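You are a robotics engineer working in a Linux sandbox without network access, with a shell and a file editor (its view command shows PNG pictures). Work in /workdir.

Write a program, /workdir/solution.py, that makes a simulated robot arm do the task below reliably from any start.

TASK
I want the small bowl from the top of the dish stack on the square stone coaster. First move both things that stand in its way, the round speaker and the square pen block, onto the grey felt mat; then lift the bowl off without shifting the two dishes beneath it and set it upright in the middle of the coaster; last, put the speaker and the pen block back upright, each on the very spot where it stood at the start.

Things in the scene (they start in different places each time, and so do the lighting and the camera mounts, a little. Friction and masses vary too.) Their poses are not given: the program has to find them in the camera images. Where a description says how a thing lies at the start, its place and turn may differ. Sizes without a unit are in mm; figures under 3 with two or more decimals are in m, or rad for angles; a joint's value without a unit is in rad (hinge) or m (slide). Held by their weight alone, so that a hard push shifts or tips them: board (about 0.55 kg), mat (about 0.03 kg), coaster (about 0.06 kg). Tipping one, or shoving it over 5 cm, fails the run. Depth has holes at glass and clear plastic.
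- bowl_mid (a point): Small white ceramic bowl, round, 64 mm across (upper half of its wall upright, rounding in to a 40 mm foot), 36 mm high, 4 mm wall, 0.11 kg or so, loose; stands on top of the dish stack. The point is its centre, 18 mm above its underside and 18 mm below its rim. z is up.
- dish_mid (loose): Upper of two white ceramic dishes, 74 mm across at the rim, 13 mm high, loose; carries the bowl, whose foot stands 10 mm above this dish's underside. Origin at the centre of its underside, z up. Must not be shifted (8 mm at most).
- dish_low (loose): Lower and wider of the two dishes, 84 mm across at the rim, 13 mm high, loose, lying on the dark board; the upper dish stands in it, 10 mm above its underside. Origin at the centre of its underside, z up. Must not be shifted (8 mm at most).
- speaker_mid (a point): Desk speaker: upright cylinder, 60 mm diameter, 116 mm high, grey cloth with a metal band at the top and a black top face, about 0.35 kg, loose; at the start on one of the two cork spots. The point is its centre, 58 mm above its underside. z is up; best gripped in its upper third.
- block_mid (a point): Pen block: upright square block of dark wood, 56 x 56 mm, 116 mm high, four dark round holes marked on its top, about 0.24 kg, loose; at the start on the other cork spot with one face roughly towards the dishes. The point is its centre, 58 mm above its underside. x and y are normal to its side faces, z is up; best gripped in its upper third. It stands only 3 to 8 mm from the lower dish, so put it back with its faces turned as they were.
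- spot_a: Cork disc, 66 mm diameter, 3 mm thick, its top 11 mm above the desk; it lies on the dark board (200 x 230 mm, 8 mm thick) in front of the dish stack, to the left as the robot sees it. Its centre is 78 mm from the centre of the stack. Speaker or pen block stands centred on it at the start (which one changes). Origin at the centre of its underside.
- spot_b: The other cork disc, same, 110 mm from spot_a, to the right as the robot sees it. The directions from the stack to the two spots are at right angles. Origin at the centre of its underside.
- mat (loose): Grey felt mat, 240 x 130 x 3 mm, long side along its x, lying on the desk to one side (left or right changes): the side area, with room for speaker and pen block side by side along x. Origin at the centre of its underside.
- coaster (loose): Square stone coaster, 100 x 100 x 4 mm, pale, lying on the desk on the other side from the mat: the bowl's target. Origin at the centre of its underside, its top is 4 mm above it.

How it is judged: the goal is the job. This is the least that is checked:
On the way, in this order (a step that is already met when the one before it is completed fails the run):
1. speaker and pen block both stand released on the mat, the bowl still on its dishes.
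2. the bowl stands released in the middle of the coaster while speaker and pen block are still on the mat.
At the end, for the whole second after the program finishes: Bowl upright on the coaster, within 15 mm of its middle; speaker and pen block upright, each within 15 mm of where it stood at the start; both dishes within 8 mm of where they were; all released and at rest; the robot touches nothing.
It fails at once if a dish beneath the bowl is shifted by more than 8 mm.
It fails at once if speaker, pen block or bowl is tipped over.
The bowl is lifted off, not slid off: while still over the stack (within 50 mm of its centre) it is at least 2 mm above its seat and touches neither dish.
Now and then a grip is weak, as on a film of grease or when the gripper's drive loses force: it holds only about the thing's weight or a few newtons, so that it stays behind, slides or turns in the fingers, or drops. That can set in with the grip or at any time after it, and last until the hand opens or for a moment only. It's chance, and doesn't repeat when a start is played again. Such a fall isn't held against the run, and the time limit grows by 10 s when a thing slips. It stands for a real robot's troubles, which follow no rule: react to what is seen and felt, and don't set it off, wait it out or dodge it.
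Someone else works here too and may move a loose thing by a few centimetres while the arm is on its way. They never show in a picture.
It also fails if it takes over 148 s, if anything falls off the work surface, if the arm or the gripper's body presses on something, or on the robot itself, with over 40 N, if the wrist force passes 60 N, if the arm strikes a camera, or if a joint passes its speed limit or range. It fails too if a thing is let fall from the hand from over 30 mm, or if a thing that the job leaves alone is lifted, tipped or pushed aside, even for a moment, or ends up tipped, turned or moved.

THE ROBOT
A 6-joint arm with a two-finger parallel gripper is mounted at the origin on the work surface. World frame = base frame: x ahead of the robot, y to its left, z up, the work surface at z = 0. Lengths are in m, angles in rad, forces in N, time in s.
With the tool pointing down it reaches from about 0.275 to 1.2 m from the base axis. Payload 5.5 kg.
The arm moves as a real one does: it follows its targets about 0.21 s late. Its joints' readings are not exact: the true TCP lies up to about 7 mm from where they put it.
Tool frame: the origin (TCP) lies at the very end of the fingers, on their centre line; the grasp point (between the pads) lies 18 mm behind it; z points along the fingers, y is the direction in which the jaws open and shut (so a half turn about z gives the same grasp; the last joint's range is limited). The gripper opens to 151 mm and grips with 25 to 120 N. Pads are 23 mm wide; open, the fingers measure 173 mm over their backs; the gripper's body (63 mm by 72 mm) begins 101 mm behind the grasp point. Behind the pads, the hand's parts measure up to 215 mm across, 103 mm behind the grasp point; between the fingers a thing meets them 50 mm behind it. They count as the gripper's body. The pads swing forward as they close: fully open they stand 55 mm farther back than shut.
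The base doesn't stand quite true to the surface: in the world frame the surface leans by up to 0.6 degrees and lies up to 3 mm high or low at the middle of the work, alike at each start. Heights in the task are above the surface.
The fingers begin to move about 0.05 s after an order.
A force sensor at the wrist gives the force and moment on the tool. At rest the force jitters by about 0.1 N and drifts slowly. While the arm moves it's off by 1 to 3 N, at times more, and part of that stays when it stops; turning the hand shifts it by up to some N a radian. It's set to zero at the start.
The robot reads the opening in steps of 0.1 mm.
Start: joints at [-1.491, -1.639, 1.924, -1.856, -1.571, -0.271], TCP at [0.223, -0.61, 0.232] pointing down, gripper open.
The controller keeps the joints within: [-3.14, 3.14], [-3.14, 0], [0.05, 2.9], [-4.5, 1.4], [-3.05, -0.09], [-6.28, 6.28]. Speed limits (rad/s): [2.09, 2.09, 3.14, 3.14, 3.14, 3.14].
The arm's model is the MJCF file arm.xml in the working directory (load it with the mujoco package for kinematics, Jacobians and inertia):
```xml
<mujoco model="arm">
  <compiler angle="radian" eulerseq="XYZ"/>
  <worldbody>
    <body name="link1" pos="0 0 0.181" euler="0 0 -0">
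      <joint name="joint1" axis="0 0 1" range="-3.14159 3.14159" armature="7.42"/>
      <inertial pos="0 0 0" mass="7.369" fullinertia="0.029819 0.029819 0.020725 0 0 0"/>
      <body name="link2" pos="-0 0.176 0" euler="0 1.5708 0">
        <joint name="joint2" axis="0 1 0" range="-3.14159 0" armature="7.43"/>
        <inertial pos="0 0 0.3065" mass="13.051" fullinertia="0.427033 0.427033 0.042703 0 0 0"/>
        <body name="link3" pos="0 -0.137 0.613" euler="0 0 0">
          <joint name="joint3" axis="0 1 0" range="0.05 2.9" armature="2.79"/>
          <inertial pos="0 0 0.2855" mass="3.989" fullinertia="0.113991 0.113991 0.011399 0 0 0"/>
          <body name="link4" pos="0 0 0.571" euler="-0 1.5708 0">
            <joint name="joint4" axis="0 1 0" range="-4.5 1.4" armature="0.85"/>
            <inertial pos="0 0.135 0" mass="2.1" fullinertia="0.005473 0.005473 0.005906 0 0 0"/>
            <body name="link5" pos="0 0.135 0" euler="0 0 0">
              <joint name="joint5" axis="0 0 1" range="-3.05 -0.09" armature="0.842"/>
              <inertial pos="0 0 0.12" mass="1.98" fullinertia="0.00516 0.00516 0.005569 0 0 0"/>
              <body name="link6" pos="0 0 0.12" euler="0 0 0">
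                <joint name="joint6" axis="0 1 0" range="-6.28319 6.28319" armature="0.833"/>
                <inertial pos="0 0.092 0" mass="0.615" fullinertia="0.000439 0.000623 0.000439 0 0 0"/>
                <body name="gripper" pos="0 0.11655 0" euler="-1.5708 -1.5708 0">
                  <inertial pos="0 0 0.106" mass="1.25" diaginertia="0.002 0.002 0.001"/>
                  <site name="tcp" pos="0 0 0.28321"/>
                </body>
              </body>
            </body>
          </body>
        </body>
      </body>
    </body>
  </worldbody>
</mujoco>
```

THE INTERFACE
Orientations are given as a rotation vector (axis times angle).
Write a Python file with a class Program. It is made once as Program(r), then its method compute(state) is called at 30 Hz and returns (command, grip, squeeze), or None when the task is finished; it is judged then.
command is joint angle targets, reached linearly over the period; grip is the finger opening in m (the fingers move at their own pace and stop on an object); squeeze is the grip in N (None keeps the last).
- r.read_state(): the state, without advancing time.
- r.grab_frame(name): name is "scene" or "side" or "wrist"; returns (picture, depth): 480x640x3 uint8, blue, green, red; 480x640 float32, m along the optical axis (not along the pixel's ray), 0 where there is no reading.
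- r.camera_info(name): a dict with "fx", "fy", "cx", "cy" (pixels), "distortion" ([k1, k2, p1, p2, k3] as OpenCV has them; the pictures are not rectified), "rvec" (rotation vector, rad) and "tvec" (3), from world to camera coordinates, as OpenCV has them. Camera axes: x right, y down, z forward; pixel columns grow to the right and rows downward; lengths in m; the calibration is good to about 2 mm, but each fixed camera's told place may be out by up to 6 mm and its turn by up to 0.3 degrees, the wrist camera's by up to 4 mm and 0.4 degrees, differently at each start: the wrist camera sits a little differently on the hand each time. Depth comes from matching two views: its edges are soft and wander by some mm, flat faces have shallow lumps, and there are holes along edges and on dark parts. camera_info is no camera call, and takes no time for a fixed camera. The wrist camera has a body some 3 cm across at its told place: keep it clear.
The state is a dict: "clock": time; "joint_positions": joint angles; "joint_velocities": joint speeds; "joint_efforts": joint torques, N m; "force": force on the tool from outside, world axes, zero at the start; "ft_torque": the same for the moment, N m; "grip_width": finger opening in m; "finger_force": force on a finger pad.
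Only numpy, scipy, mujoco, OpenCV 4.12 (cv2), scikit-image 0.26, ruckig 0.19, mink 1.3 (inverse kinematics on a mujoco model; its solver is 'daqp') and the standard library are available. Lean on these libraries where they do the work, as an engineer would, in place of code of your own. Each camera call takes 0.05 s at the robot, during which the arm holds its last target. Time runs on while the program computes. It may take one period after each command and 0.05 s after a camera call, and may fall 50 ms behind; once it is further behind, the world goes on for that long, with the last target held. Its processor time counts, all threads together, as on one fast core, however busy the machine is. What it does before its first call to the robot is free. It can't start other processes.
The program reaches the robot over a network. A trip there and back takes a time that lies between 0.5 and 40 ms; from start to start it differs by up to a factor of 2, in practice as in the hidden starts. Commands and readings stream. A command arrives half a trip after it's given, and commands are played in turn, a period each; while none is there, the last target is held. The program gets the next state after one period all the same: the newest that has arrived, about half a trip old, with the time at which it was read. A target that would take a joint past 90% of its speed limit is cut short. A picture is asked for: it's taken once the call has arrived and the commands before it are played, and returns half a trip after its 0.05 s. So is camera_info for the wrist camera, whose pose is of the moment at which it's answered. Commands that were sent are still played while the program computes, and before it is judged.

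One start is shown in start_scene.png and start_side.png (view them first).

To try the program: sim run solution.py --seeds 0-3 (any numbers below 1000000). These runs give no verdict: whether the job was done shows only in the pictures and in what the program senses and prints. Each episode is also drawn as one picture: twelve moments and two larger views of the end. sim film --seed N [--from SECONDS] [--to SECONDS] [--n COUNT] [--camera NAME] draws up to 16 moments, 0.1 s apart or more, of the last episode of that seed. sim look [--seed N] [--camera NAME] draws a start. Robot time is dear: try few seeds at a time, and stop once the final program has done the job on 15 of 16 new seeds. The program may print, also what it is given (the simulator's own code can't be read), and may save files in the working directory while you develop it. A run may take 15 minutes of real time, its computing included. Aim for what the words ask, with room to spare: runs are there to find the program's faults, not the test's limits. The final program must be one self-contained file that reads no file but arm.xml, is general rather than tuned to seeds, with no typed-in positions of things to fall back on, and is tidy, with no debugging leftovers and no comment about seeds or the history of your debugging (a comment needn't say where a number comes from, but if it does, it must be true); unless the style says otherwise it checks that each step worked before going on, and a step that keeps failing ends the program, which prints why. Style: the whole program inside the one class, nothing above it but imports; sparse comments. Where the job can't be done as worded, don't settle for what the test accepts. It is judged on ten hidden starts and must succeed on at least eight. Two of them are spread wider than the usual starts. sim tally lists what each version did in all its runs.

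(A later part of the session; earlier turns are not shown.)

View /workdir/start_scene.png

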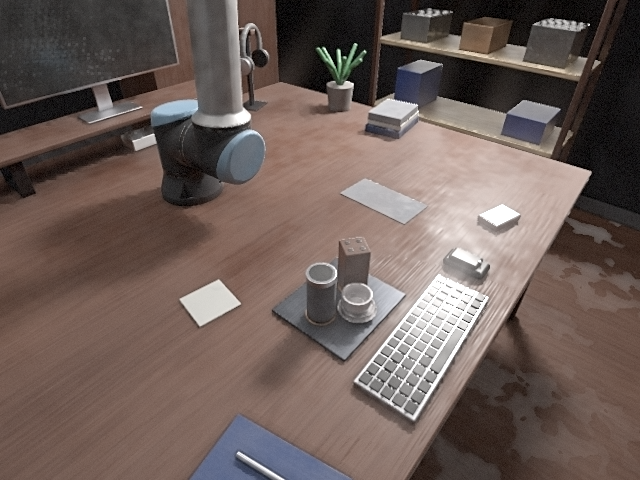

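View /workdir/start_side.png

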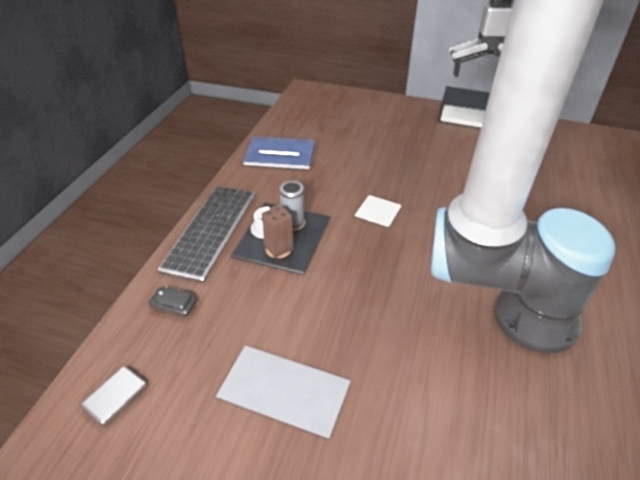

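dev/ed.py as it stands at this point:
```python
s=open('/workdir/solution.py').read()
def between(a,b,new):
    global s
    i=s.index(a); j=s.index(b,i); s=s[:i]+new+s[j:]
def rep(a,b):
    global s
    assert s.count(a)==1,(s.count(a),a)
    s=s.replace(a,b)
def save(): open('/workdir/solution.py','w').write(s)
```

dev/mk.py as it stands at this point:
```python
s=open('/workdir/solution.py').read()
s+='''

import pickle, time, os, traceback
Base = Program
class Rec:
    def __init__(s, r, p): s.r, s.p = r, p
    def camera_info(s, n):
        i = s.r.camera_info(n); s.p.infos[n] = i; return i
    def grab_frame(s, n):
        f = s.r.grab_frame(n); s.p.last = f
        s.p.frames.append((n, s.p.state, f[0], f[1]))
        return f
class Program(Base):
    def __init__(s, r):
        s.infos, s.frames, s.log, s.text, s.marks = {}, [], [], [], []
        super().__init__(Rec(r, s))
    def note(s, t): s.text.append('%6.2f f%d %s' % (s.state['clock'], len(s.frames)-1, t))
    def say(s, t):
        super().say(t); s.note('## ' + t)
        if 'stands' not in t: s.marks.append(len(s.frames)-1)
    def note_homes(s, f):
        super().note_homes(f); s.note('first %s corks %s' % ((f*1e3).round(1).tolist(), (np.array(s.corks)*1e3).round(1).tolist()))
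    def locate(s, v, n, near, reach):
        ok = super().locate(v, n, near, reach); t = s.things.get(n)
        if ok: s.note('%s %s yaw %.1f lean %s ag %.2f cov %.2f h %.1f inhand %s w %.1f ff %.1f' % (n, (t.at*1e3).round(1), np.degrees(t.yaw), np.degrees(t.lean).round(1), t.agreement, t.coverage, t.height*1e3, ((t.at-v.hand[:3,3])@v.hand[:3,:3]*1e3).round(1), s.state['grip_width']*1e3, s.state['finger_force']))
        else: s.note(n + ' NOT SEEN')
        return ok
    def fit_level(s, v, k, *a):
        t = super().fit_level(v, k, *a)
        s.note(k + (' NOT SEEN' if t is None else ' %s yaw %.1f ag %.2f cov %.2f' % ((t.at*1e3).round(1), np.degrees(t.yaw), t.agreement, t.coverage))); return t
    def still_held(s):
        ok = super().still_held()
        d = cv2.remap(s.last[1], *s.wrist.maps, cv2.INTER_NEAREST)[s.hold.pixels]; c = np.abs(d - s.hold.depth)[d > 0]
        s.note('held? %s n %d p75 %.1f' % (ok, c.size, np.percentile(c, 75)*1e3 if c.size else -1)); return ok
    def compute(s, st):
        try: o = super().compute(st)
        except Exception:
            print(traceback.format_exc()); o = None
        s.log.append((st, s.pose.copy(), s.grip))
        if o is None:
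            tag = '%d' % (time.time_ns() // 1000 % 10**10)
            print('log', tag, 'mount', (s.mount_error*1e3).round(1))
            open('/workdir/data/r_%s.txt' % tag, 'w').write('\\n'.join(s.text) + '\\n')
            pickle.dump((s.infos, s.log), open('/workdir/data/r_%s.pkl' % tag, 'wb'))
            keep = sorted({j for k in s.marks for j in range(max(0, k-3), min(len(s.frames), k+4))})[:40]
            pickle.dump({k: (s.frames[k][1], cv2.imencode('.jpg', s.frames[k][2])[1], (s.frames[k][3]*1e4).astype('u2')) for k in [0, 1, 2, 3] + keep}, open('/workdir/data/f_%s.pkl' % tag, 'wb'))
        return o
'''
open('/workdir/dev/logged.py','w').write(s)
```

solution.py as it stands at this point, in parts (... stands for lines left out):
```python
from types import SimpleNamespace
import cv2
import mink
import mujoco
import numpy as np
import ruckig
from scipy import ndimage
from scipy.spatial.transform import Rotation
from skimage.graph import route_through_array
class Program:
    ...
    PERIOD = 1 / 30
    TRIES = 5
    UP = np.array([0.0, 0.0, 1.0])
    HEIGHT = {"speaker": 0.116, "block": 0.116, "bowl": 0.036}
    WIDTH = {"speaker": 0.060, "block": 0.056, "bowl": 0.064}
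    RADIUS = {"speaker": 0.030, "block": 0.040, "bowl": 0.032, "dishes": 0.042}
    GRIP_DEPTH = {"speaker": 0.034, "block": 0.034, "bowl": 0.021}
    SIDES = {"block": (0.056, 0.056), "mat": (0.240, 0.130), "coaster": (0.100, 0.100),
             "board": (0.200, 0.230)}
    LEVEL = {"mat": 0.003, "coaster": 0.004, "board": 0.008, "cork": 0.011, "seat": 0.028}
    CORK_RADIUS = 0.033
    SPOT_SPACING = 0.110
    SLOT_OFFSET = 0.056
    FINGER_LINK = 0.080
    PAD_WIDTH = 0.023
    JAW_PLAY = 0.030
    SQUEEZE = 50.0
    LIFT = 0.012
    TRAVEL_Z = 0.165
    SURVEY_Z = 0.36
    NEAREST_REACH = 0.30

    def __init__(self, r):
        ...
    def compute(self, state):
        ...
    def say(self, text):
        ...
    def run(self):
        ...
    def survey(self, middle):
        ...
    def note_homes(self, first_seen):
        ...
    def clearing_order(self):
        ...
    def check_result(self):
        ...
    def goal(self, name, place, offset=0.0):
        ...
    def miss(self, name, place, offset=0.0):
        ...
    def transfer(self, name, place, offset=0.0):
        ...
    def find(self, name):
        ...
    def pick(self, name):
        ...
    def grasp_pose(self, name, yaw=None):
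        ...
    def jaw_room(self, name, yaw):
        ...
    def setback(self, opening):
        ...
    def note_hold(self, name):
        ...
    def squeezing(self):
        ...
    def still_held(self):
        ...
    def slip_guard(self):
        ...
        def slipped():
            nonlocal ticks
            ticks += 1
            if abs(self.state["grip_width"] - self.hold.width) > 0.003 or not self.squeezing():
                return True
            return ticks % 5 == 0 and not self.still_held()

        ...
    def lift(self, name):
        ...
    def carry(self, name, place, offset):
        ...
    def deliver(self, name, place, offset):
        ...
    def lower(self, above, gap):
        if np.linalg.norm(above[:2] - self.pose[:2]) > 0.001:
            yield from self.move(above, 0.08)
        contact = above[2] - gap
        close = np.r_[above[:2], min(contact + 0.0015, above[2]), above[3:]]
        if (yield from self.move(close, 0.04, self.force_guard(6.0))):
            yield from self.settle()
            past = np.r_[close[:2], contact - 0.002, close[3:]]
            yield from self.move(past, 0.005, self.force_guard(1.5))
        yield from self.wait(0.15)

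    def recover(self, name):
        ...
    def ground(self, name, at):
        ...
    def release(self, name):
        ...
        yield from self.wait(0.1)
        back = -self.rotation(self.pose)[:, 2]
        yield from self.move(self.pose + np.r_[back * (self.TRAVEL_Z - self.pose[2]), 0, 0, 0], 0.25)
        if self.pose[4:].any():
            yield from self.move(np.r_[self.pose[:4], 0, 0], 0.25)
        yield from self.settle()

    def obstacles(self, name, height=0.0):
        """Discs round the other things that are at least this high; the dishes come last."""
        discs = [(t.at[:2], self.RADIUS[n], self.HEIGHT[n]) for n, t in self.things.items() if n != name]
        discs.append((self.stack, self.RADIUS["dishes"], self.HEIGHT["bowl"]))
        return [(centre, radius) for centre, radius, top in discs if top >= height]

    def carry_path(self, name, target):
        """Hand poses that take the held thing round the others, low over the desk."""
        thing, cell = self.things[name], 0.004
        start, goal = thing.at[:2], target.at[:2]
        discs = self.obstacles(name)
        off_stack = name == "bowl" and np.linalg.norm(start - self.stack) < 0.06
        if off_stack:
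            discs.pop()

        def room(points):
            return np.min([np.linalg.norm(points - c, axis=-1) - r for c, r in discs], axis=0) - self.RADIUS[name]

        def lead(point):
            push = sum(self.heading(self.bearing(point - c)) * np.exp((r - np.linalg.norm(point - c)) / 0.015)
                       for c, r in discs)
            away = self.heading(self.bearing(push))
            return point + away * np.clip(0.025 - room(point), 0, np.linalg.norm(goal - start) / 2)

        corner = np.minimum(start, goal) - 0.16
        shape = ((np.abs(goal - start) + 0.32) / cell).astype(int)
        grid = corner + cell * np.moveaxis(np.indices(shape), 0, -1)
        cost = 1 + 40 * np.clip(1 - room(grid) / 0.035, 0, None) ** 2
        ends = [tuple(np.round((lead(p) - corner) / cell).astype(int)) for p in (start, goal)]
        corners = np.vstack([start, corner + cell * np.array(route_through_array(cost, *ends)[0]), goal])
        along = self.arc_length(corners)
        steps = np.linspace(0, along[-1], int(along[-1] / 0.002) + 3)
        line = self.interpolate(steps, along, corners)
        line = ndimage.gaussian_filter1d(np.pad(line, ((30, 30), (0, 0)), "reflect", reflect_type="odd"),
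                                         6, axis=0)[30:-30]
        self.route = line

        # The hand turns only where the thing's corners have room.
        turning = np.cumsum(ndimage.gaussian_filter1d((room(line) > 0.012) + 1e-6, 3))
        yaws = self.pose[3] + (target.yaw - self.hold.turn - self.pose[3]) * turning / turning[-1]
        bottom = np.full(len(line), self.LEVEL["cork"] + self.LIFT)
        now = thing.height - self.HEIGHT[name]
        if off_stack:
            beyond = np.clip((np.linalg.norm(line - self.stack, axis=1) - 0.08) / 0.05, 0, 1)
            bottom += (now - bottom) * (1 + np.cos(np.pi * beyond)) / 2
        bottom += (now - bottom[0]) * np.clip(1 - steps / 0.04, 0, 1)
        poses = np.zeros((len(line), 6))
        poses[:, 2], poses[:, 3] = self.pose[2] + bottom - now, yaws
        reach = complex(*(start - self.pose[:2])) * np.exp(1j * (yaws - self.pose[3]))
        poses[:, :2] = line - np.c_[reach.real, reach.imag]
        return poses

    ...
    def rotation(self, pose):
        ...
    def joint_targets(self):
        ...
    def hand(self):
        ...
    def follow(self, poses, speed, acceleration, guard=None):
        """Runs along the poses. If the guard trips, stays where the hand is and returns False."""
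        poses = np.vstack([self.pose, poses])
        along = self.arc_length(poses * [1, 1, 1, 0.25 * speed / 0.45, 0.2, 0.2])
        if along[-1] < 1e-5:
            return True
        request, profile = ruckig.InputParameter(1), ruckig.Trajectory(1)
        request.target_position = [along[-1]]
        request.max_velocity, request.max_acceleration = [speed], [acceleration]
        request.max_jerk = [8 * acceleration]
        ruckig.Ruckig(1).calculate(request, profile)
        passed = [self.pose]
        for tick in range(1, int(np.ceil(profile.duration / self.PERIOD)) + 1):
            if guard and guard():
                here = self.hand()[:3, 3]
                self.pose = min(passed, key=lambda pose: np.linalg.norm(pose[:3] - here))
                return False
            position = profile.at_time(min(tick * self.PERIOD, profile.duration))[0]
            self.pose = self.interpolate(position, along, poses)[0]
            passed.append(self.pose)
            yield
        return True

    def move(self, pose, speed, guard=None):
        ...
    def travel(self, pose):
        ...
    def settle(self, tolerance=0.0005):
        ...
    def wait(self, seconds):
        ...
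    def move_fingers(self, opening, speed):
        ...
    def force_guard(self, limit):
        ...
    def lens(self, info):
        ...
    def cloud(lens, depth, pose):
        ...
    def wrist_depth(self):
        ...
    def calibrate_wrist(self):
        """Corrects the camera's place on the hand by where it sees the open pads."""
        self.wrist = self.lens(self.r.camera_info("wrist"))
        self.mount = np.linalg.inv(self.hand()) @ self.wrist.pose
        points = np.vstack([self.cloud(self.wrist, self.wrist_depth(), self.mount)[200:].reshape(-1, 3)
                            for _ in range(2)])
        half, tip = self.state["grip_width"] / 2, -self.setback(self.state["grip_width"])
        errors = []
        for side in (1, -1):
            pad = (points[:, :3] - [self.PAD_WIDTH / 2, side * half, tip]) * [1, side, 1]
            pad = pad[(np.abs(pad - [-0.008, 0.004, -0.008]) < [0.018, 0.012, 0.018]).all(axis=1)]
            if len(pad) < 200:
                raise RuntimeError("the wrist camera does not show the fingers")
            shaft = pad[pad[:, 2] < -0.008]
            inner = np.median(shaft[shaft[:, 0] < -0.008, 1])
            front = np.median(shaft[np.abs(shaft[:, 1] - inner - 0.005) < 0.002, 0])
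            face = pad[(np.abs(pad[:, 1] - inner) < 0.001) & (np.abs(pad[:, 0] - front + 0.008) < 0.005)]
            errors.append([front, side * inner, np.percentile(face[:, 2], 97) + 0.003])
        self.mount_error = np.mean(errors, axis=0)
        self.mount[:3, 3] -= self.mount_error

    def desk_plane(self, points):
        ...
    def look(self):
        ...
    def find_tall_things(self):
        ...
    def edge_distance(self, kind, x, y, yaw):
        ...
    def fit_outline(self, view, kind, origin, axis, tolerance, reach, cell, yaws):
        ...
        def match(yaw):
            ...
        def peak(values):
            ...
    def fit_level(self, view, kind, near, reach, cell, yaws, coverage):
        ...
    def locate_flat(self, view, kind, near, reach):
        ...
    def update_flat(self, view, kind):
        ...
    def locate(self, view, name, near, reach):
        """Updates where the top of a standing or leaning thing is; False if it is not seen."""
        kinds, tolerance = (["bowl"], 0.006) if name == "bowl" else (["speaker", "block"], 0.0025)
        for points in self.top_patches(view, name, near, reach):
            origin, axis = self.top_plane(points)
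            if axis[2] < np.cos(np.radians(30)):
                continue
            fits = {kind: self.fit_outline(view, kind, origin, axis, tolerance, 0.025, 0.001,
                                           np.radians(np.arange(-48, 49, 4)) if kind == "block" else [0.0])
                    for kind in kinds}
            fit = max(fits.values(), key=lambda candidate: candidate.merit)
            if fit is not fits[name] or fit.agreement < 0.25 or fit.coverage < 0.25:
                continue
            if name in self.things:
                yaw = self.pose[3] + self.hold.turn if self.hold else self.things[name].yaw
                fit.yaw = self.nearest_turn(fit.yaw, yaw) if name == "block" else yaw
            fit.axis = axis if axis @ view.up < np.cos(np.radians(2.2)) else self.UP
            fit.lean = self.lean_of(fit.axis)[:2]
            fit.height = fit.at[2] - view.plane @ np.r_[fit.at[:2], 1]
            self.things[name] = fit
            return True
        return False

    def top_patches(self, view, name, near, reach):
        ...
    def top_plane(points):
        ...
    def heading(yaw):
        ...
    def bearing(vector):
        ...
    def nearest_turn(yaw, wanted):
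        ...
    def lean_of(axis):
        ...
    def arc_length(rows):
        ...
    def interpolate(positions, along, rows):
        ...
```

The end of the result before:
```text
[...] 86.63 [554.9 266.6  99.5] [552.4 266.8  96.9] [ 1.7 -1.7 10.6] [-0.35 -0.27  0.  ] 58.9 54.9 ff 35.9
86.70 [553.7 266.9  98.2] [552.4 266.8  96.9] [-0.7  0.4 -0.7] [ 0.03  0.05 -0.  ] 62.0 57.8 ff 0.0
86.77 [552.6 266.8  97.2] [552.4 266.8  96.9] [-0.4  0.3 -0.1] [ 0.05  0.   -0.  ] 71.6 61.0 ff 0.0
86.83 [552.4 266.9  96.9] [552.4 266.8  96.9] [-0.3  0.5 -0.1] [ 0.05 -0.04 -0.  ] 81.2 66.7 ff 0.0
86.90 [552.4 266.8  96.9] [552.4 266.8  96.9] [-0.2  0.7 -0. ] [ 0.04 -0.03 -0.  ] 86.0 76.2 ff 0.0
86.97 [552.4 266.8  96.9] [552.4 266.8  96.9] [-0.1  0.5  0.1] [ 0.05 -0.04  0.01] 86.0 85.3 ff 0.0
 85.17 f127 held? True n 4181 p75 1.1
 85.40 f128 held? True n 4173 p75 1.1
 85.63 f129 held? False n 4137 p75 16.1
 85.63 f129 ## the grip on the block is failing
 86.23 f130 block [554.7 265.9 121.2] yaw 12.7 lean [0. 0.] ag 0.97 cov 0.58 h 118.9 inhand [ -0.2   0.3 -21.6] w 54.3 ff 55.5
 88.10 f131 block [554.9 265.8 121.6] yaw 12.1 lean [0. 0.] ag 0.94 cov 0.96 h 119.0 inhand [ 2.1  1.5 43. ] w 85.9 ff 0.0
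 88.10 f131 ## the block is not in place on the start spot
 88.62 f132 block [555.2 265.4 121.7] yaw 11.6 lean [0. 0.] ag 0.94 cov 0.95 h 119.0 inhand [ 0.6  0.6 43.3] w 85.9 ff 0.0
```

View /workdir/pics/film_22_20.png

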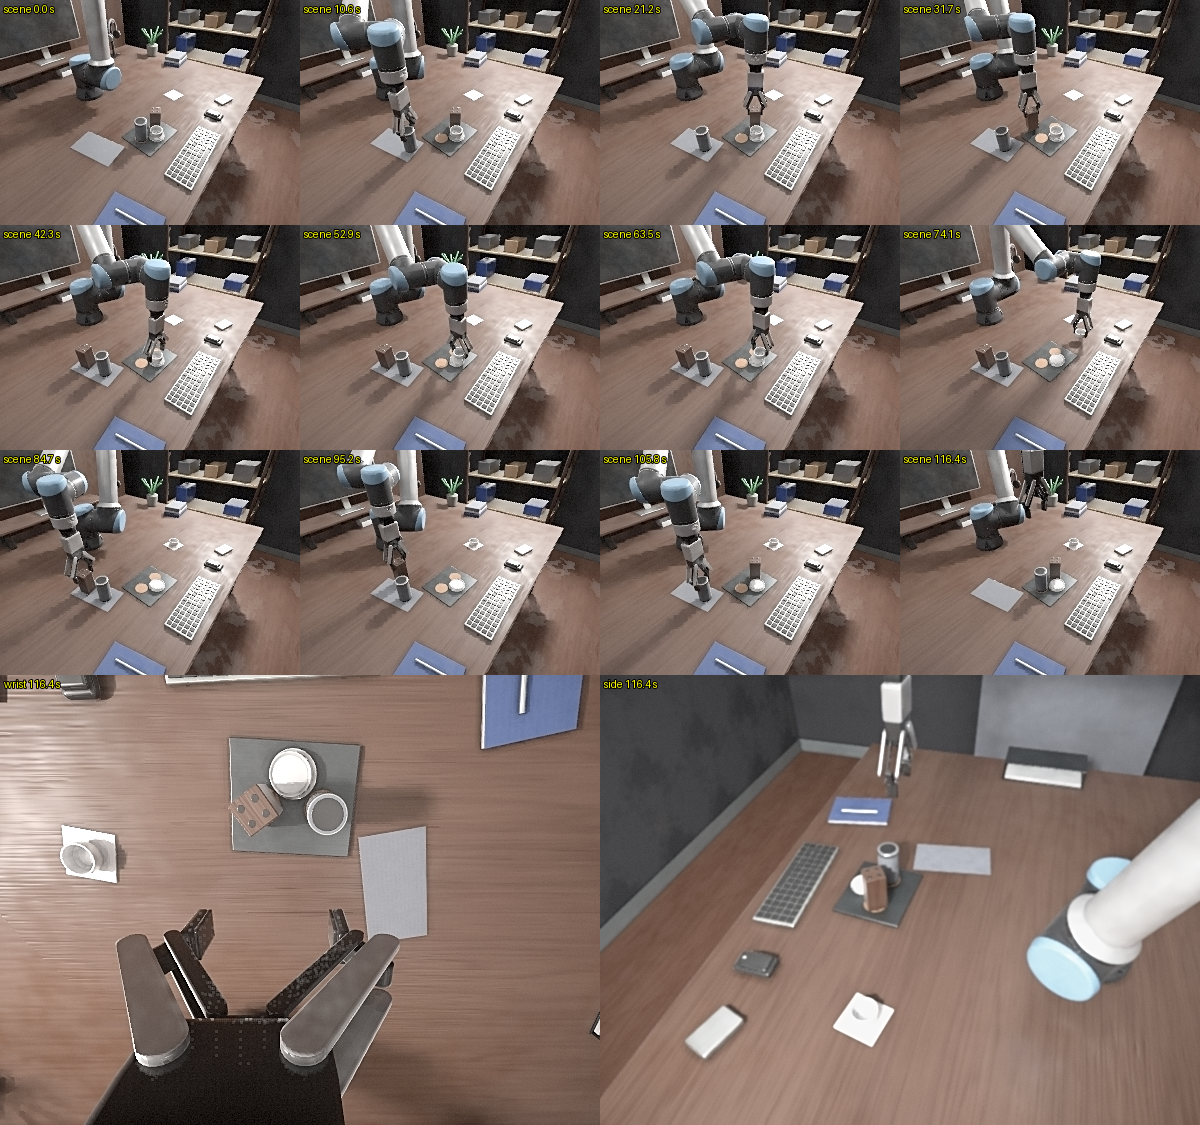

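```bash
cd /workdir/dev; python - <<'E'
from ed import *
rep('''                self.pose = min(passed, key=lambda pose: np.linalg.norm(pose[:3] - here))
''','''                stop = min(passed, key=lambda pose: np.linalg.norm(pose[:3] - here))
                self.pose = np.r_[stop[:2], max(stop[2], self.pose[2]), stop[3:]]
''')
rep("self.move(close, 0.04, self.force_guard(6.0))","self.move(close, 0.022, self.force_guard(4.0))")
rep("SQUEEZE = 50.0","SQUEEZE = 40.0")
rep("        ticks = 0\n","        ticks, rest = 0, np.array(self.state[\"force\"])\n")
rep('''            return ticks % 5 == 0''','''            if np.linalg.norm(self.state["force"] - rest) > 9.0:
                return True
            return ticks % 5 == 0''')
between("    def obstacles(","    def carry_path",'''    def over_stack(self, name):
        return name == "bowl" and np.linalg.norm(self.things[name].at[:2] - self.stack) < 0.06

    def obstacles(self, name, height=0.0):
        """Discs round the other things that are at least this high."""
        discs = [(t.at[:2], self.RADIUS[n], self.HEIGHT[n]) for n, t in self.things.items() if n != name]
        if not self.over_stack(name):
            discs.append((self.stack, self.RADIUS["dishes"], self.HEIGHT["bowl"]))
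        return [(centre, radius) for centre, radius, top in discs if top >= height]

''')
rep('''        off_stack = name == "bowl" and np.linalg.norm(start - self.stack) < 0.06
        if off_stack:
            discs.pop()
''','')
rep("        if off_stack:\n","        if self.over_stack(name):\n")
rep('''        kinds, tolerance = (["bowl"], 0.006) if name == "bowl" else (["speaker", "block"], 0.0025)
''','''        if name == "bowl":
            kinds, tolerance, agreement = ["bowl"], 0.006, 0.12
        else:
            kinds, tolerance, agreement = ["speaker", "block"], 0.0025, 0.4
''')
rep("fit.agreement < 0.25 or","fit.agreement < agreement or")
rep('''        self.mount_error = np.mean(errors, axis=0)
        self.mount[:3, 3] -= self.mount_error
''','''        self.mount[:3, 3] -= np.mean(errors, axis=0)
''')
rep("            errors.append([front","            # The depth picture loses the last few millimetres of the tip.\n            errors.append([front")
save()
m=open('mk.py').read()
m=m.replace(", 'mount', (s.mount_error*1e3).round(1))",")").replace("[0, 1, 2, 3] + keep","[0, 1, 2, 3, len(s.frames)-1] + keep")
open('mk.py','w').write(m)
E
cat ../solution.py; awk 'length>115' ../solution.py
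```

```text
from types import SimpleNamespace

import cv2
import mink
import mujoco
import numpy as np
import ruckig
from scipy import ndimage
from scipy.spatial.transform import Rotation
from skimage.graph import route_through_array


class Program:
    """Clears speaker and pen block, moves the bowl to the coaster and puts both back.

    The job is one generator that yields once per control period. A hand pose is
    [x, y, z, yaw, lean about x, lean about y], with the fingers pointing down.
    """

    PERIOD = 1 / 30
    TRIES = 5
    UP = np.array([0.0, 0.0, 1.0])
    HEIGHT = {"speaker": 0.116, "block": 0.116, "bowl": 0.036}
    WIDTH = {"speaker": 0.060, "block": 0.056, "bowl": 0.064}
    RADIUS = {"speaker": 0.030, "block": 0.040, "bowl": 0.032, "dishes": 0.042}
    GRIP_DEPTH = {"speaker": 0.034, "block": 0.034, "bowl": 0.021}
    SIDES = {"block": (0.056, 0.056), "mat": (0.240, 0.130), "coaster": (0.100, 0.100),
             "board": (0.200, 0.230)}
    LEVEL = {"mat": 0.003, "coaster": 0.004, "board": 0.008, "cork": 0.011, "seat": 0.028}
    CORK_RADIUS = 0.033
    SPOT_SPACING = 0.110
    SLOT_OFFSET = 0.056
    FINGER_LINK = 0.080
    PAD_WIDTH = 0.023
    JAW_PLAY = 0.030
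    SQUEEZE = 40.0
    LIFT = 0.012
    TRAVEL_Z = 0.165
    SURVEY_Z = 0.36
    NEAREST_REACH = 0.30

    def __init__(self, r):
        cv2.setNumThreads(1)
        self.r = r
        model = mujoco.MjModel.from_xml_path("arm.xml")
        self.planned = mink.Configuration(model)
        self.sensed = mink.Configuration(model)
        self.task = mink.FrameTask("tcp", "site", 1.0, 1.0)
        self.rng = np.random.default_rng(0)
        self.things, self.flats, self.homes = {}, {}, {}
        self.rough_homes = set()
        self.state = self.pose = self.grip = self.job = self.hold = self.route = None
        self.wrist = self.mount = self.overview = self.stack = self.corks = None

    def compute(self, state):
        self.state = state
        if self.job is None:
            self.planned.update(state["joint_positions"])
            hand = self.hand()
            self.pose = np.r_[hand[:3, 3], np.arctan2(hand[1, 0], hand[0, 0]), 0, 0]
            self.grip = state["grip_width"]
            self.job = self.run()
        try:
            next(self.job)
        except StopIteration:
            return None
        except RuntimeError as error:
            self.say(f"giving up: {error}")
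            return None
        return self.joint_targets(), self.grip, self.SQUEEZE

    def say(self, text):
        print(f"[{self.state['clock']:5.1f} s] {text}")

    # The job

    def run(self):
        self.calibrate_wrist()
        first_seen = self.find_tall_things()
        yield from self.survey(np.mean(first_seen, axis=0))
        self.note_homes(first_seen)
        first, second = self.clearing_order()
        yield from self.transfer(first, "mat", self.SLOT_OFFSET)
        yield from self.transfer(second, "mat", -self.SLOT_OFFSET)
        yield from self.transfer("bowl", "coaster")
        yield from self.transfer(second, "start spot")
        yield from self.transfer(first, "start spot")
        yield from self.check_result()

    def survey(self, middle):
        self.overview = np.r_[middle - [0.07, 0], self.SURVEY_Z, 0, 0, 0]
        for shift in ([0, 0], [0, -0.2], [0, 0.2], [-0.08, 0], [0.1, 0]):
            yield from self.travel(self.overview + np.r_[shift, 0, 0, 0, 0])
            view = self.look()
            for name in self.HEIGHT:
                if name not in self.things:
                    self.locate(view, name, middle, 0.13)
            for name, reach in (("board", 0.12), ("mat", 0.55), ("coaster", 0.55)):
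                if name not in self.flats:
                    self.locate_flat(view, name, middle, reach)
            missing = {*self.HEIGHT, "board", "mat", "coaster"} - {*self.things, *self.flats}
            if not missing:
                return
        raise RuntimeError(f"cannot find {', '.join(sorted(missing))}")

    def note_homes(self, first_seen):
        """A home is where the thing really stood, which need not be the middle of its cork disc."""
        self.stack = self.things["bowl"].at[:2].copy()
        for name in ("speaker", "block"):
            thing = self.things[name]
            facing = self.bearing(self.stack - thing.at[:2])
            thing.yaw = self.nearest_turn(thing.yaw, facing) if name == "block" else facing
            self.homes[name] = SimpleNamespace(**vars(thing))
        self.rough_homes = set(self.homes)
        ahead = self.heading(self.flats["board"].yaw)
        self.corks = [self.stack - self.SPOT_SPACING / 2 * (ahead + side * np.array([-ahead[1], ahead[0]]))
                      for side in (1, -1)]

        # The fixed camera's error is common to both, so a difference means one was moved since.
        now = np.array([home.at[:2] for home in self.homes.values()])
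        shifts = min((now - first_seen, now - first_seen[::-1]), key=np.linalg.norm)
        if len(first_seen) == 2 and np.linalg.norm(shifts[0] - shifts[1]) > 0.015:
            block_on_cork = min(np.linalg.norm(now[1] - cork) for cork in self.corks) < 0.008
            moved = 0 if block_on_cork else 1
            name = list(self.homes)[moved]
            self.say(f"the {name} has been moved since the start")
            self.homes[name].at = self.homes[name].at - np.r_[shifts[moved] - shifts[1 - moved], 0]
            self.homes[name].axis, self.homes[name].lean = self.UP, np.zeros(2)

    def clearing_order(self):
        """The thing nearer the mat goes first, unless the speaker crowds the block's corners."""
        at = {name: self.things[name].at[:2] for name in self.homes}
        if np.linalg.norm(at["speaker"] - at["block"]) < 0.095:
            return "speaker", "block"
        return sorted(at, key=lambda name: np.linalg.norm(at[name] - self.flats["mat"].at[:2]))

    def check_result(self):
        for _ in range(2):
            yield from self.travel(self.overview)
            view = self.look()
            self.update_flat(view, "coaster")
            wrong = []
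            for name, place in (("bowl", "coaster"), ("speaker", "start spot"), ("block", "start spot")):
                seen = self.locate(view, name, self.things[name].at[:2], 0.06)
                if seen and self.miss(name, place) > 0.012:
                    wrong.append((name, place))
            if not wrong:
                self.say("done")
                return
            for name, place in wrong:
                yield from self.transfer(name, place)
        raise RuntimeError("things do not stay where they are put")

    def goal(self, name, place, offset=0.0):
        """Where the top of the thing is to end up."""
        if place not in self.flats:
            home = SimpleNamespace(**vars(self.homes[name]))
            inward = min((cork - home.at[:2] for cork in self.corks), key=np.linalg.norm)
            # A thing balanced on the cork's rim is set a little inside it, so that it stays level.
            if not home.lean.any() and abs(np.linalg.norm(inward) - self.CORK_RADIUS) < 0.005:
                home.at = home.at + np.r_[0.002 * inward / np.linalg.norm(inward), 0]
            return home
        flat = self.flats[place]
        return SimpleNamespace(at=flat.at + np.r_[offset * self.heading(flat.yaw), 0],
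                               yaw=flat.yaw if place == "mat" else self.things[name].yaw,
                               axis=self.UP, lean=np.zeros(2),
                               height=self.LEVEL[place] + self.HEIGHT[name])

    def miss(self, name, place, offset=0.0):
        thing, goal = self.things[name], self.goal(name, place, offset)
        return np.linalg.norm((thing.at - goal.at - self.HEIGHT[name] / 2 * (thing.axis - goal.axis))[:2])

    def transfer(self, name, place, offset=0.0):
        for _ in range(self.TRIES):
            if (yield from self.pick(name)):
                yield from self.deliver(name, place, offset)
            yield from self.release(name)
            view = yield from self.find(name)
            if place in self.flats:
                self.update_flat(view, place)
            miss = self.miss(name, place, offset)
            standing = self.things[name].axis[2] > np.cos(np.radians(8))
            if standing and miss < (0.018 if place == "mat" else 0.009):
                self.say(f"the {name} stands on the {place}, {miss * 1000:.1f} mm from the aim")
                return
            self.say(f"the {name} is not in place on the {place}")
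        raise RuntimeError(f"could not put the {name} on the {place} in {self.TRIES} tries")

    def find(self, name):
        for height, back, reach in ((self.TRAVEL_Z, 0.0, 0.06), (0.30, 0.08, 0.20)):
            thing = self.things[name]
            above = thing.at[:2] - back * self.heading(self.pose[3])
            if back or np.linalg.norm(above - self.pose[:2]) > 0.015:
                yield from self.travel(np.r_[above, height, self.pose[3], 0, 0])
            view = self.look()
            if self.locate(view, name, thing.at[:2], reach):
                return view
        raise RuntimeError(f"the {name} is not to be seen standing upright")

    # Picking up

    def pick(self, name):
        self.grip = self.WIDTH[name] + self.JAW_PLAY
        for _ in range(3):
            aim = self.grasp_pose(name)
            yield from self.travel(np.r_[self.things[name].at[:2], self.TRAVEL_Z, aim[3], 0, 0])
            yield from self.find(name)
            if np.linalg.norm(self.things[name].at[:2] - self.pose[:2]) < 0.010:
                break
        thing, aim = self.things[name], self.grasp_pose(name)
        if name != "block" or name in self.rough_homes:
            thing.yaw = aim[3]
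        if name in self.rough_homes:
            self.rough_homes.remove(name)
            self.homes[name].yaw = thing.yaw
            if np.linalg.norm((thing.at - self.homes[name].at)[:2]) < 0.006:
                self.homes[name] = SimpleNamespace(**vars(thing))

        above = aim + np.r_[thing.axis * (self.GRIP_DEPTH[name] + 0.012), 0, 0, 0]
        yield from self.move(above, 0.25)
        if not (yield from self.move(aim, 0.10, self.force_guard(10.0))):
            self.say(f"the fingers met something on the way down to the {name}")
            return False
        yield from self.settle()
        if not self.locate(self.look(), name, thing.at[:2], 0.03):
            return False
        aim = self.grasp_pose(name, self.pose[3])
        if np.linalg.norm(aim[:3] - self.pose[:3]) > 0.015:
            return False
        if np.linalg.norm(aim[:2] - self.pose[:2]) > 0.001:
            yield from self.move(aim, 0.05)
            yield from self.settle()

        yield from self.move_fingers(self.WIDTH[name] + 0.008, 0.15)
        yield from self.move_fingers(self.WIDTH[name] - 0.006, 0.04)
        self.grip = self.WIDTH[name] - 0.020
        yield from self.wait(0.3)
        if abs(self.state["grip_width"] - self.WIDTH[name]) > 0.005 or not self.squeezing():
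            self.say(f"no firm grip on the {name}")
            return False
        return self.note_hold(name)

    def grasp_pose(self, name, yaw=None):
        thing = self.things[name]
        if yaw is None:
            turns = [0, 90, -90] if name == "block" else [0, 30, -30, 60, -60, 90, -90]
            yaw = max(thing.yaw + np.radians(turns), key=lambda a: min(self.jaw_room(name, a), 0.015))
        elif name == "block":
            yaw = self.nearest_turn(thing.yaw, yaw)
        depth = self.GRIP_DEPTH[name] + self.setback(self.WIDTH[name])
        return np.r_[thing.at - depth * thing.axis, yaw, thing.lean]

    def jaw_room(self, name, yaw):
        at = self.things[name].at[:2]
        side = (self.WIDTH[name] + self.JAW_PLAY) / 2 * self.heading(yaw + np.pi / 2)
        return min(np.linalg.norm(at + sign * side - centre) - radius - 0.015
                   for centre, radius in self.obstacles(name, self.HEIGHT[name]) for sign in (1, -1))

    def setback(self, opening):
        return self.FINGER_LINK - np.sqrt(self.FINGER_LINK ** 2 - (opening / 2) ** 2)

    def note_hold(self, name):
        """Records how the thing sits in the hand and how it looks there."""
        view = self.look()
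        if not self.locate(view, name, self.pose[:2], 0.03):
            return False
        thing = self.things[name]
        top = view.hand[:3, :3].T @ (thing.at - view.hand[:3, 3])
        local = view.local - top.astype(np.float32)
        pixels = (np.hypot(local[..., 0], local[..., 1]) < 0.024) & (np.abs(local[..., 2]) < 0.04)
        self.hold = SimpleNamespace(top=top, turn=self.nearest_turn(0.0, thing.yaw - self.pose[3]),
                                    pixels=pixels, depth=view.depth[pixels], width=self.state["grip_width"])
        return True

    def squeezing(self):
        return self.state["finger_force"] > 0.3 * self.SQUEEZE

    def still_held(self):
        depth = self.wrist_depth()[self.hold.pixels]
        change = np.abs(depth - self.hold.depth)[depth > 0]
        return self.squeezing() and change.size > 50 and np.percentile(change, 75) < 0.003

    def slip_guard(self):
        ticks, rest = 0, np.array(self.state["force"])

        def slipped():
            nonlocal ticks
            ticks += 1
            if abs(self.state["grip_width"] - self.hold.width) > 0.003 or not self.squeezing():
                return True
            if np.linalg.norm(self.state["force"] - rest) > 9.0:
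                return True
            return ticks % 5 == 0 and not self.still_held()

        return slipped

    # Carrying and setting down

    def lift(self, name):
        thing = self.things[name]
        self.route = [thing.at[:2]]
        yield from self.move(self.pose + [0, 0, self.LIFT, 0, 0, 0], 0.05)
        yield from self.settle(0.001)
        if not self.still_held():
            return False
        yield from self.move(np.r_[self.pose[:4], 0, 0], 0.05)
        return True

    def carry(self, name, place, offset):
        """Brings the thing over its goal, looking again on arrival; False if it slips."""
        for legs_left in (3, 2, 1, 0):
            yield from self.settle()
            view = self.look()
            if not (self.still_held() and self.locate(view, name, self.pose[:2], 0.03)):
                return False
            if place in self.flats:
                self.update_flat(view, place)
            goal = self.goal(name, place, offset)
            if not legs_left or np.linalg.norm((goal.at - self.things[name].at)[:2]) < 0.008:
                return True
            if not (yield from self.follow(self.carry_path(name, goal), 0.16, 0.35, self.slip_guard())):
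                return False

    def deliver(self, name, place, offset):
        if not ((yield from self.lift(name)) and (yield from self.carry(name, place, offset))):
            yield from self.recover(name)
            return
        goal = self.goal(name, place, offset)
        thing = self.things[name]
< truncated lines 330-499 >
...ose[:3]))
            turned = np.abs(self.state["joint_positions"] - self.planned.q).max() < 8 * tolerance
            at_rest = len(errors) > 8 and np.ptp(errors[-5:]) < 0.0002
            if turned and (errors[-1] < tolerance or at_rest):
                return
            yield

    def wait(self, seconds):
        for _ in range(round(seconds / self.PERIOD)):
            yield

    def move_fingers(self, opening, speed):
        ticks = int(abs(opening - self.grip) / (speed * self.PERIOD)) + 1
        for self.grip in np.linspace(self.grip, opening, ticks + 1)[1:]:
            yield

    def force_guard(self, limit):
        rest = self.state["force"][2]
        return lambda: self.state["force"][2] - rest > limit

    # Cameras

    def lens(self, info):
        matrix = np.array([[info["fx"], 0, info["cx"]], [0, info["fy"], info["cy"]], [0, 0, 1]])
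        maps = cv2.initUndistortRectifyMap(matrix, np.asarray(info["distortion"]), None, matrix,
                                           (640, 480), cv2.CV_32FC1)
        v, u = np.indices((480, 640))
        rays = (np.dstack([u, v, np.ones_like(u)]) - [info["cx"], info["cy"], 0]) / [info["fx"], info["fy"], 1]
        to_camera = np.eye(4)
        to_camera[:3, :3] = Rotation.from_rotvec(info["rvec"]).as_matrix()
        to_camera[:3, 3] = info["tvec"]
        return SimpleNamespace(matrix=matrix, maps=maps, rays=rays.astype(np.float32),
                               pose=np.linalg.inv(to_camera))

    @staticmethod
    def cloud(lens, depth, pose):
        return cv2.transform(lens.rays * np.where(depth > 0, depth, np.nan)[..., None], pose[:3])

    def wrist_depth(self):
        return cv2.remap(self.r.grab_frame("wrist")[1], *self.wrist.maps, cv2.INTER_NEAREST)

    def calibrate_wrist(self):
        """Corrects the camera's place on the hand by where it sees the open pads."""
        self.wrist = self.lens(self.r.camera_info("wrist"))
        self.mount = np.linalg.inv(self.hand()) @ self.wrist.pose
        points = np.vstack([self.cloud(self.wrist, self.wrist_depth(), self.mount)[200:].reshape(-1, 3)
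                            for _ in range(2)])
        half, tip = self.state["grip_width"] / 2, -self.setback(self.state["grip_width"])
        errors = []
        for side in (1, -1):
            pad = (points[:, :3] - [self.PAD_WIDTH / 2, side * half, tip]) * [1, side, 1]
            pad = pad[(np.abs(pad - [-0.008, 0.004, -0.008]) < [0.018, 0.012, 0.018]).all(axis=1)]
            if len(pad) < 200:
                raise RuntimeError("the wrist camera does not show the fingers")
            shaft = pad[pad[:, 2] < -0.008]
            inner = np.median(shaft[shaft[:, 0] < -0.008, 1])
            front = np.median(shaft[np.abs(shaft[:, 1] - inner - 0.005) < 0.002, 0])
            face = pad[(np.abs(pad[:, 1] - inner) < 0.001) & (np.abs(pad[:, 0] - front + 0.008) < 0.005)]
            # The depth picture loses the last few millimetres of the tip.
            errors.append([front, side * inner, np.percentile(face[:, 2], 97) + 0.003])
        self.mount[:3, 3] -= np.mean(errors, axis=0)

    def desk_plane(self, points):
        """Coefficients of z = a x + b y + c for the lowest large level face."""
        points = points[::8, ::8].reshape(-1, 3).astype(float)
        points = points[np.abs(points[:, 2]) < 0.03]
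        if len(points) < 100:
            raise RuntimeError("the desk is not in view")
        terms, z = np.c_[points[:, :2], np.ones(len(points))], points[:, 2]
        picks = self.rng.integers(len(z), size=(120, 3))
        planes = (np.linalg.pinv(terms[picks]) @ z[picks][..., None])[..., 0]
        above = z[::3] - np.einsum("pk,nk->pn", planes, terms[::3])
        plane = planes[np.argmax((np.abs(above) < 0.001).sum(1) - 2 * (above < -0.002).sum(1))]
        for _ in range(3):
            on = np.abs(z - terms @ plane) < 0.0015
            plane = np.linalg.lstsq(terms[on], z[on], rcond=None)[0]
        return plane

    def look(self):
        hand, depth = self.hand(), self.wrist_depth()
        camera = hand @ self.mount
        local = self.cloud(self.wrist, depth, self.mount)
        x, y, z = np.abs(local[..., 0]), np.abs(local[..., 1]), local[..., 2]
        opening = self.state["grip_width"]
        own = (z < -0.056) | ((z < 0.003 - self.setback(opening)) & (x < 0.018)
                              & (y > opening / 2 - 0.002) & (y < opening / 2 + 0.016))
        points = self.cloud(self.wrist, np.where(own, 0, depth), camera)
        plane = self.desk_plane(points)
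        height = cv2.transform(points, np.array([[-plane[0], -plane[1], 1, -plane[2]]]))
        up = np.r_[-plane[:2], 1]
        return SimpleNamespace(hand=hand, camera=camera, depth=depth, local=local, points=points,
                               plane=plane, height=height, up=up / np.linalg.norm(up))

    def find_tall_things(self):
        """Rough places of the two tall things, from a fixed camera."""
        cell, corner, size = 0.005, np.array([0.2, -0.7]), np.array([180, 280])
        top = self.LEVEL["cork"] + self.HEIGHT["block"]
        merged = []
        for name in ("scene", "side") * 2:
            lens = self.lens(self.r.camera_info(name))
            depth = cv2.remap(self.r.grab_frame(name)[1], *lens.maps, cv2.INTER_NEAREST)
            points = self.cloud(lens, depth, lens.pose).reshape(-1, 3)
            points = points[np.abs(points[:, 2] - top) < 0.018]
            cells = ((points[:, :2] - corner) / cell).astype(int)
            grid = np.zeros(size, np.uint8)
            grid[tuple(cells[((cells >= 0) & (cells < size)).all(axis=1)].T)] = 1
            grid = cv2.morphologyEx(grid, cv2.MORPH_CLOSE, np.ones((2, 2)))
            grid = cv2.morphologyEx(grid, cv2.MORPH_OPEN, np.ones((2, 2)))
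            _, _, stats, centres = cv2.connectedComponentsWithStats(grid)
            blobs = [(corner + cell * centre[::-1], cell * max(w, h))
                     for (_, _, w, h, area), centre in zip(stats, centres) if area > 30 and cell * min(w, h) > 0.04]
            singles = [at for at, span in blobs if span < 0.10]
            pairs = [(abs(np.linalg.norm(a - b) - self.SPOT_SPACING), [a, b])
                     for i, a in enumerate(singles) for b in singles[:i]]
            error, pair = min(pairs, key=lambda p: p[0], default=(1.0, None))
            if error < 0.09:
                return np.array(pair)
            merged += [at for at, span in blobs if 0.10 <= span < 0.17]
        if merged:
            return np.array(merged[:1])
        raise RuntimeError("cannot find the speaker and the pen block")

    # Finding things by their outlines in the depth picture

    def edge_distance(self, kind, x, y, yaw):
        """Signed distance from the outline of a top face, negative inside."""
        if kind in self.SIDES:
            c, s = self.heading(yaw)
            length, width = self.SIDES[kind]
            return np.maximum(np.abs(c * x + s * y) - length / 2, np.abs(c * y - s * x) - width / 2)
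        if kind == "bowl":
            return np.abs(np.hypot(x, y) - 0.030) - 0.003
        return np.hypot(x, y) - self.RADIUS[kind]

    def fit_outline(self, view, kind, origin, axis, tolerance, reach, cell, yaws):
        """Matches an outline to what lies in a plane; holes and things above it count for nothing."""
        above = cv2.transform(view.points, np.r_[axis, -axis @ origin][None])
        marks = (np.abs(above) < tolerance).astype(np.float32) - (above <= -tolerance)
        frame = Rotation.from_rotvec(self.lean_of(axis)).as_matrix()
        band = max(0.006, 3 * cell)
        blur = 0.003 if kind == "bowl" else 1.5 * cell
        radius = np.hypot(*self.SIDES[kind]) / 2 if kind in self.SIDES else self.RADIUS[kind]
        inner, play = int((radius + band) / cell) + 1, int(reach / cell)
        outer = inner + play
        start = origin - outer * cell * (frame[:, 0] + frame[:, 1]) - view.camera[:3, 3]
        warp = self.wrist.matrix @ view.camera[:3, :3].T @ np.c_[cell * frame[:, :2], start]
        marks = cv2.warpPerspective(marks, warp, (2 * outer + 1,) * 2,
                                    flags=cv2.INTER_LINEAR | cv2.WARP_INVERSE_MAP)
        y, x = (np.indices((2 * inner + 1,) * 2) - inner) * cell

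        # A partly hidden outline stays near its last place unless an edge says otherwise.
        stray = 0.03 * np.hypot(*(np.indices((2 * play + 1,) * 2) / play - 1))

        def match(yaw):
            distance = self.edge_distance(kind, x, y, yaw)
            template = (np.clip(-distance / blur, -1, 1)
                        * np.clip((band - distance) / cell, 0, 1)).astype(np.float32)
            scores = cv2.matchTemplate(marks, template, cv2.TM_CCORR) - stray * template.clip(0).sum()
            return scores.max(), scores, template

        def peak(values):
            k = int(np.argmax(values))
            if k in (0, len(values) - 1):
                return k
            a, b, c = values[k - 1:k + 2]
            return k + (a - c) / (2 * min(a - 2 * b + c, -1e-6))

        yaw = np.interp(peak([match(a)[0] for a in yaws]), range(len(yaws)), yaws)
        score, scores, template = match(yaw)
        row, column = np.unravel_index(scores.argmax(), scores.shape)
        shift = cell * (np.array([peak(scores[row]), peak(scores[:, column])]) - play)
        seen = marks[row:row + 2 * inner + 1, column:column + 2 * inner + 1]
        parts = [(np.sum(seen * part), np.sum(np.abs(seen * part)) + 1e-6, np.sum(np.abs(part)))
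                 for part in (template.clip(0), template.clip(None, 0))]
        agreement = min(total / visible for total, visible, _ in parts)
        coverage = min(visible / whole for _, visible, whole in parts)
        return SimpleNamespace(at=origin + frame[:, :2] @ shift, yaw=yaw, agreement=agreement,
                               coverage=coverage, merit=score / sum(part[1] for part in parts))

    def fit_level(self, view, kind, near, reach, cell, yaws, coverage):
        origin = np.r_[near, view.plane @ np.r_[near, 1] + self.LEVEL[kind]]
        fit = self.fit_outline(view, kind, origin, view.up, self.LEVEL[kind] / 2, reach, cell, yaws)
        return fit if fit.agreement > 0.65 and fit.coverage > coverage else None

    def locate_flat(self, view, kind, near, reach):
        limit = 50 if kind == "coaster" else 95
        fit = self.fit_level(view, kind, near, reach, 0.005, np.radians(np.arange(-limit, limit + 1, 5)), 0.35)
        if fit:
            self.flats[kind] = fit
            self.update_flat(view, kind)

    def update_flat(self, view, kind):
        known = self.flats[kind]
        cell = 0.0015 if kind == "coaster" else 0.003
        yaws = known.yaw + np.radians(np.arange(-21, 22, 3))
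        self.flats[kind] = self.fit_level(view, kind, known.at[:2], 0.07, cell, yaws, 0.15) or known

    def locate(self, view, name, near, reach):
        """Updates where the top of a standing or leaning thing is; False if it is not seen."""
        if name == "bowl":
            kinds, tolerance, agreement = ["bowl"], 0.006, 0.12
        else:
            kinds, tolerance, agreement = ["speaker", "block"], 0.0025, 0.4
        for points in self.top_patches(view, name, near, reach):
            origin, axis = self.top_plane(points)
            if axis[2] < np.cos(np.radians(30)):
                continue
            fits = {kind: self.fit_outline(view, kind, origin, axis, tolerance, 0.025, 0.001,
                                           np.radians(np.arange(-48, 49, 4)) if kind == "block" else [0.0])
                    for kind in kinds}
            fit = max(fits.values(), key=lambda candidate: candidate.merit)
            if fit is not fits[name] or fit.agreement < agreement or fit.coverage < 0.25:
                continue
            if name in self.things:
                yaw = self.pose[3] + self.hold.turn if self.hold else self.things[name].yaw
                fit.yaw = self.nearest_turn(fit.yaw, yaw) if name == "block" else yaw
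            fit.axis = axis if axis @ view.up < np.cos(np.radians(2.2)) else self.UP
            fit.lean = self.lean_of(fit.axis)[:2]
            fit.height = fit.at[2] - view.plane @ np.r_[fit.at[:2], 1]
            self.things[name] = fit
            return True
        return False

    def top_patches(self, view, name, near, reach):
        """Clusters of locally highest points at about the thing's height, nearest first."""
        height, size = np.nan_to_num(view.height), self.HEIGHT[name]
        smooth = cv2.medianBlur(height, 3)
        crest = ((smooth > cv2.dilate(smooth, np.ones((9, 9))) - 0.003)
                 & (height > max(size - 0.02, 0.026)) & (height < size + 0.055)
                 & (np.hypot(view.points[..., 0] - near[0], view.points[..., 1] - near[1]) < reach + 0.045))
        joined = cv2.dilate(crest.astype(np.uint8), np.ones((7, 7)))
        count, labels, stats, _ = cv2.connectedComponentsWithStats(joined)
        patches = []
        for label in range(1, count):
            if stats[label, cv2.CC_STAT_AREA] < 400:
                continue
            points = view.points[crest & (labels == label)].astype(float)
            spread = points[:, :2] - points[:, :2].mean(axis=0)
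            along = spread @ np.linalg.eigh(np.cov(spread.T))[1][:, 1]
            two_tops = name != "bowl" and along.std() > 0.027
            patches += [points[along < 0], points[along >= 0]] if two_tops else [points]
        return sorted(patches, key=lambda patch: np.linalg.norm(patch[:, :2].mean(axis=0) - near))

    @staticmethod
    def top_plane(points):
        points = points[points[:, 2] > np.percentile(points[:, 2], 95) - 0.024]
        on, origin, axis = points, points.mean(axis=0), Program.UP
        for tolerance in (0.006, 0.003, 0.002, 0.0015):
            if len(on) < 20:
                break
            origin = on.mean(axis=0)
            axis = np.linalg.eigh(np.cov(on.T))[1][:, 0]
            axis *= np.sign(axis[2])
            on = points[np.abs((points - origin) @ axis) < tolerance]
        return origin, axis

    # Geometry

    @staticmethod
    def heading(yaw):
        return np.array([np.cos(yaw), np.sin(yaw)])

    @staticmethod
    def bearing(vector):
        return np.arctan2(vector[1], vector[0])

    @staticmethod
    def nearest_turn(yaw, wanted):
        return yaw + np.round((wanted - yaw) / (np.pi / 2)) * np.pi / 2

    @staticmethod
    def lean_of(axis):
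        """Rotation vector that tips the vertical onto this axis."""
        return np.cross([0, 0, 1], axis) / np.sinc(np.arccos(min(axis[2], 1.0)) / np.pi)

    @staticmethod
    def arc_length(rows):
        return np.r_[0, np.cumsum(np.linalg.norm(np.diff(rows, axis=0), axis=1))]

    @staticmethod
    def interpolate(positions, along, rows):
        return np.column_stack([np.interp(positions, along, column) for column in rows.T])
                     for (_, _, w, h, area), centre in zip(stats, centres) if area > 30 and cell * min(w, h) > 0.04]
```

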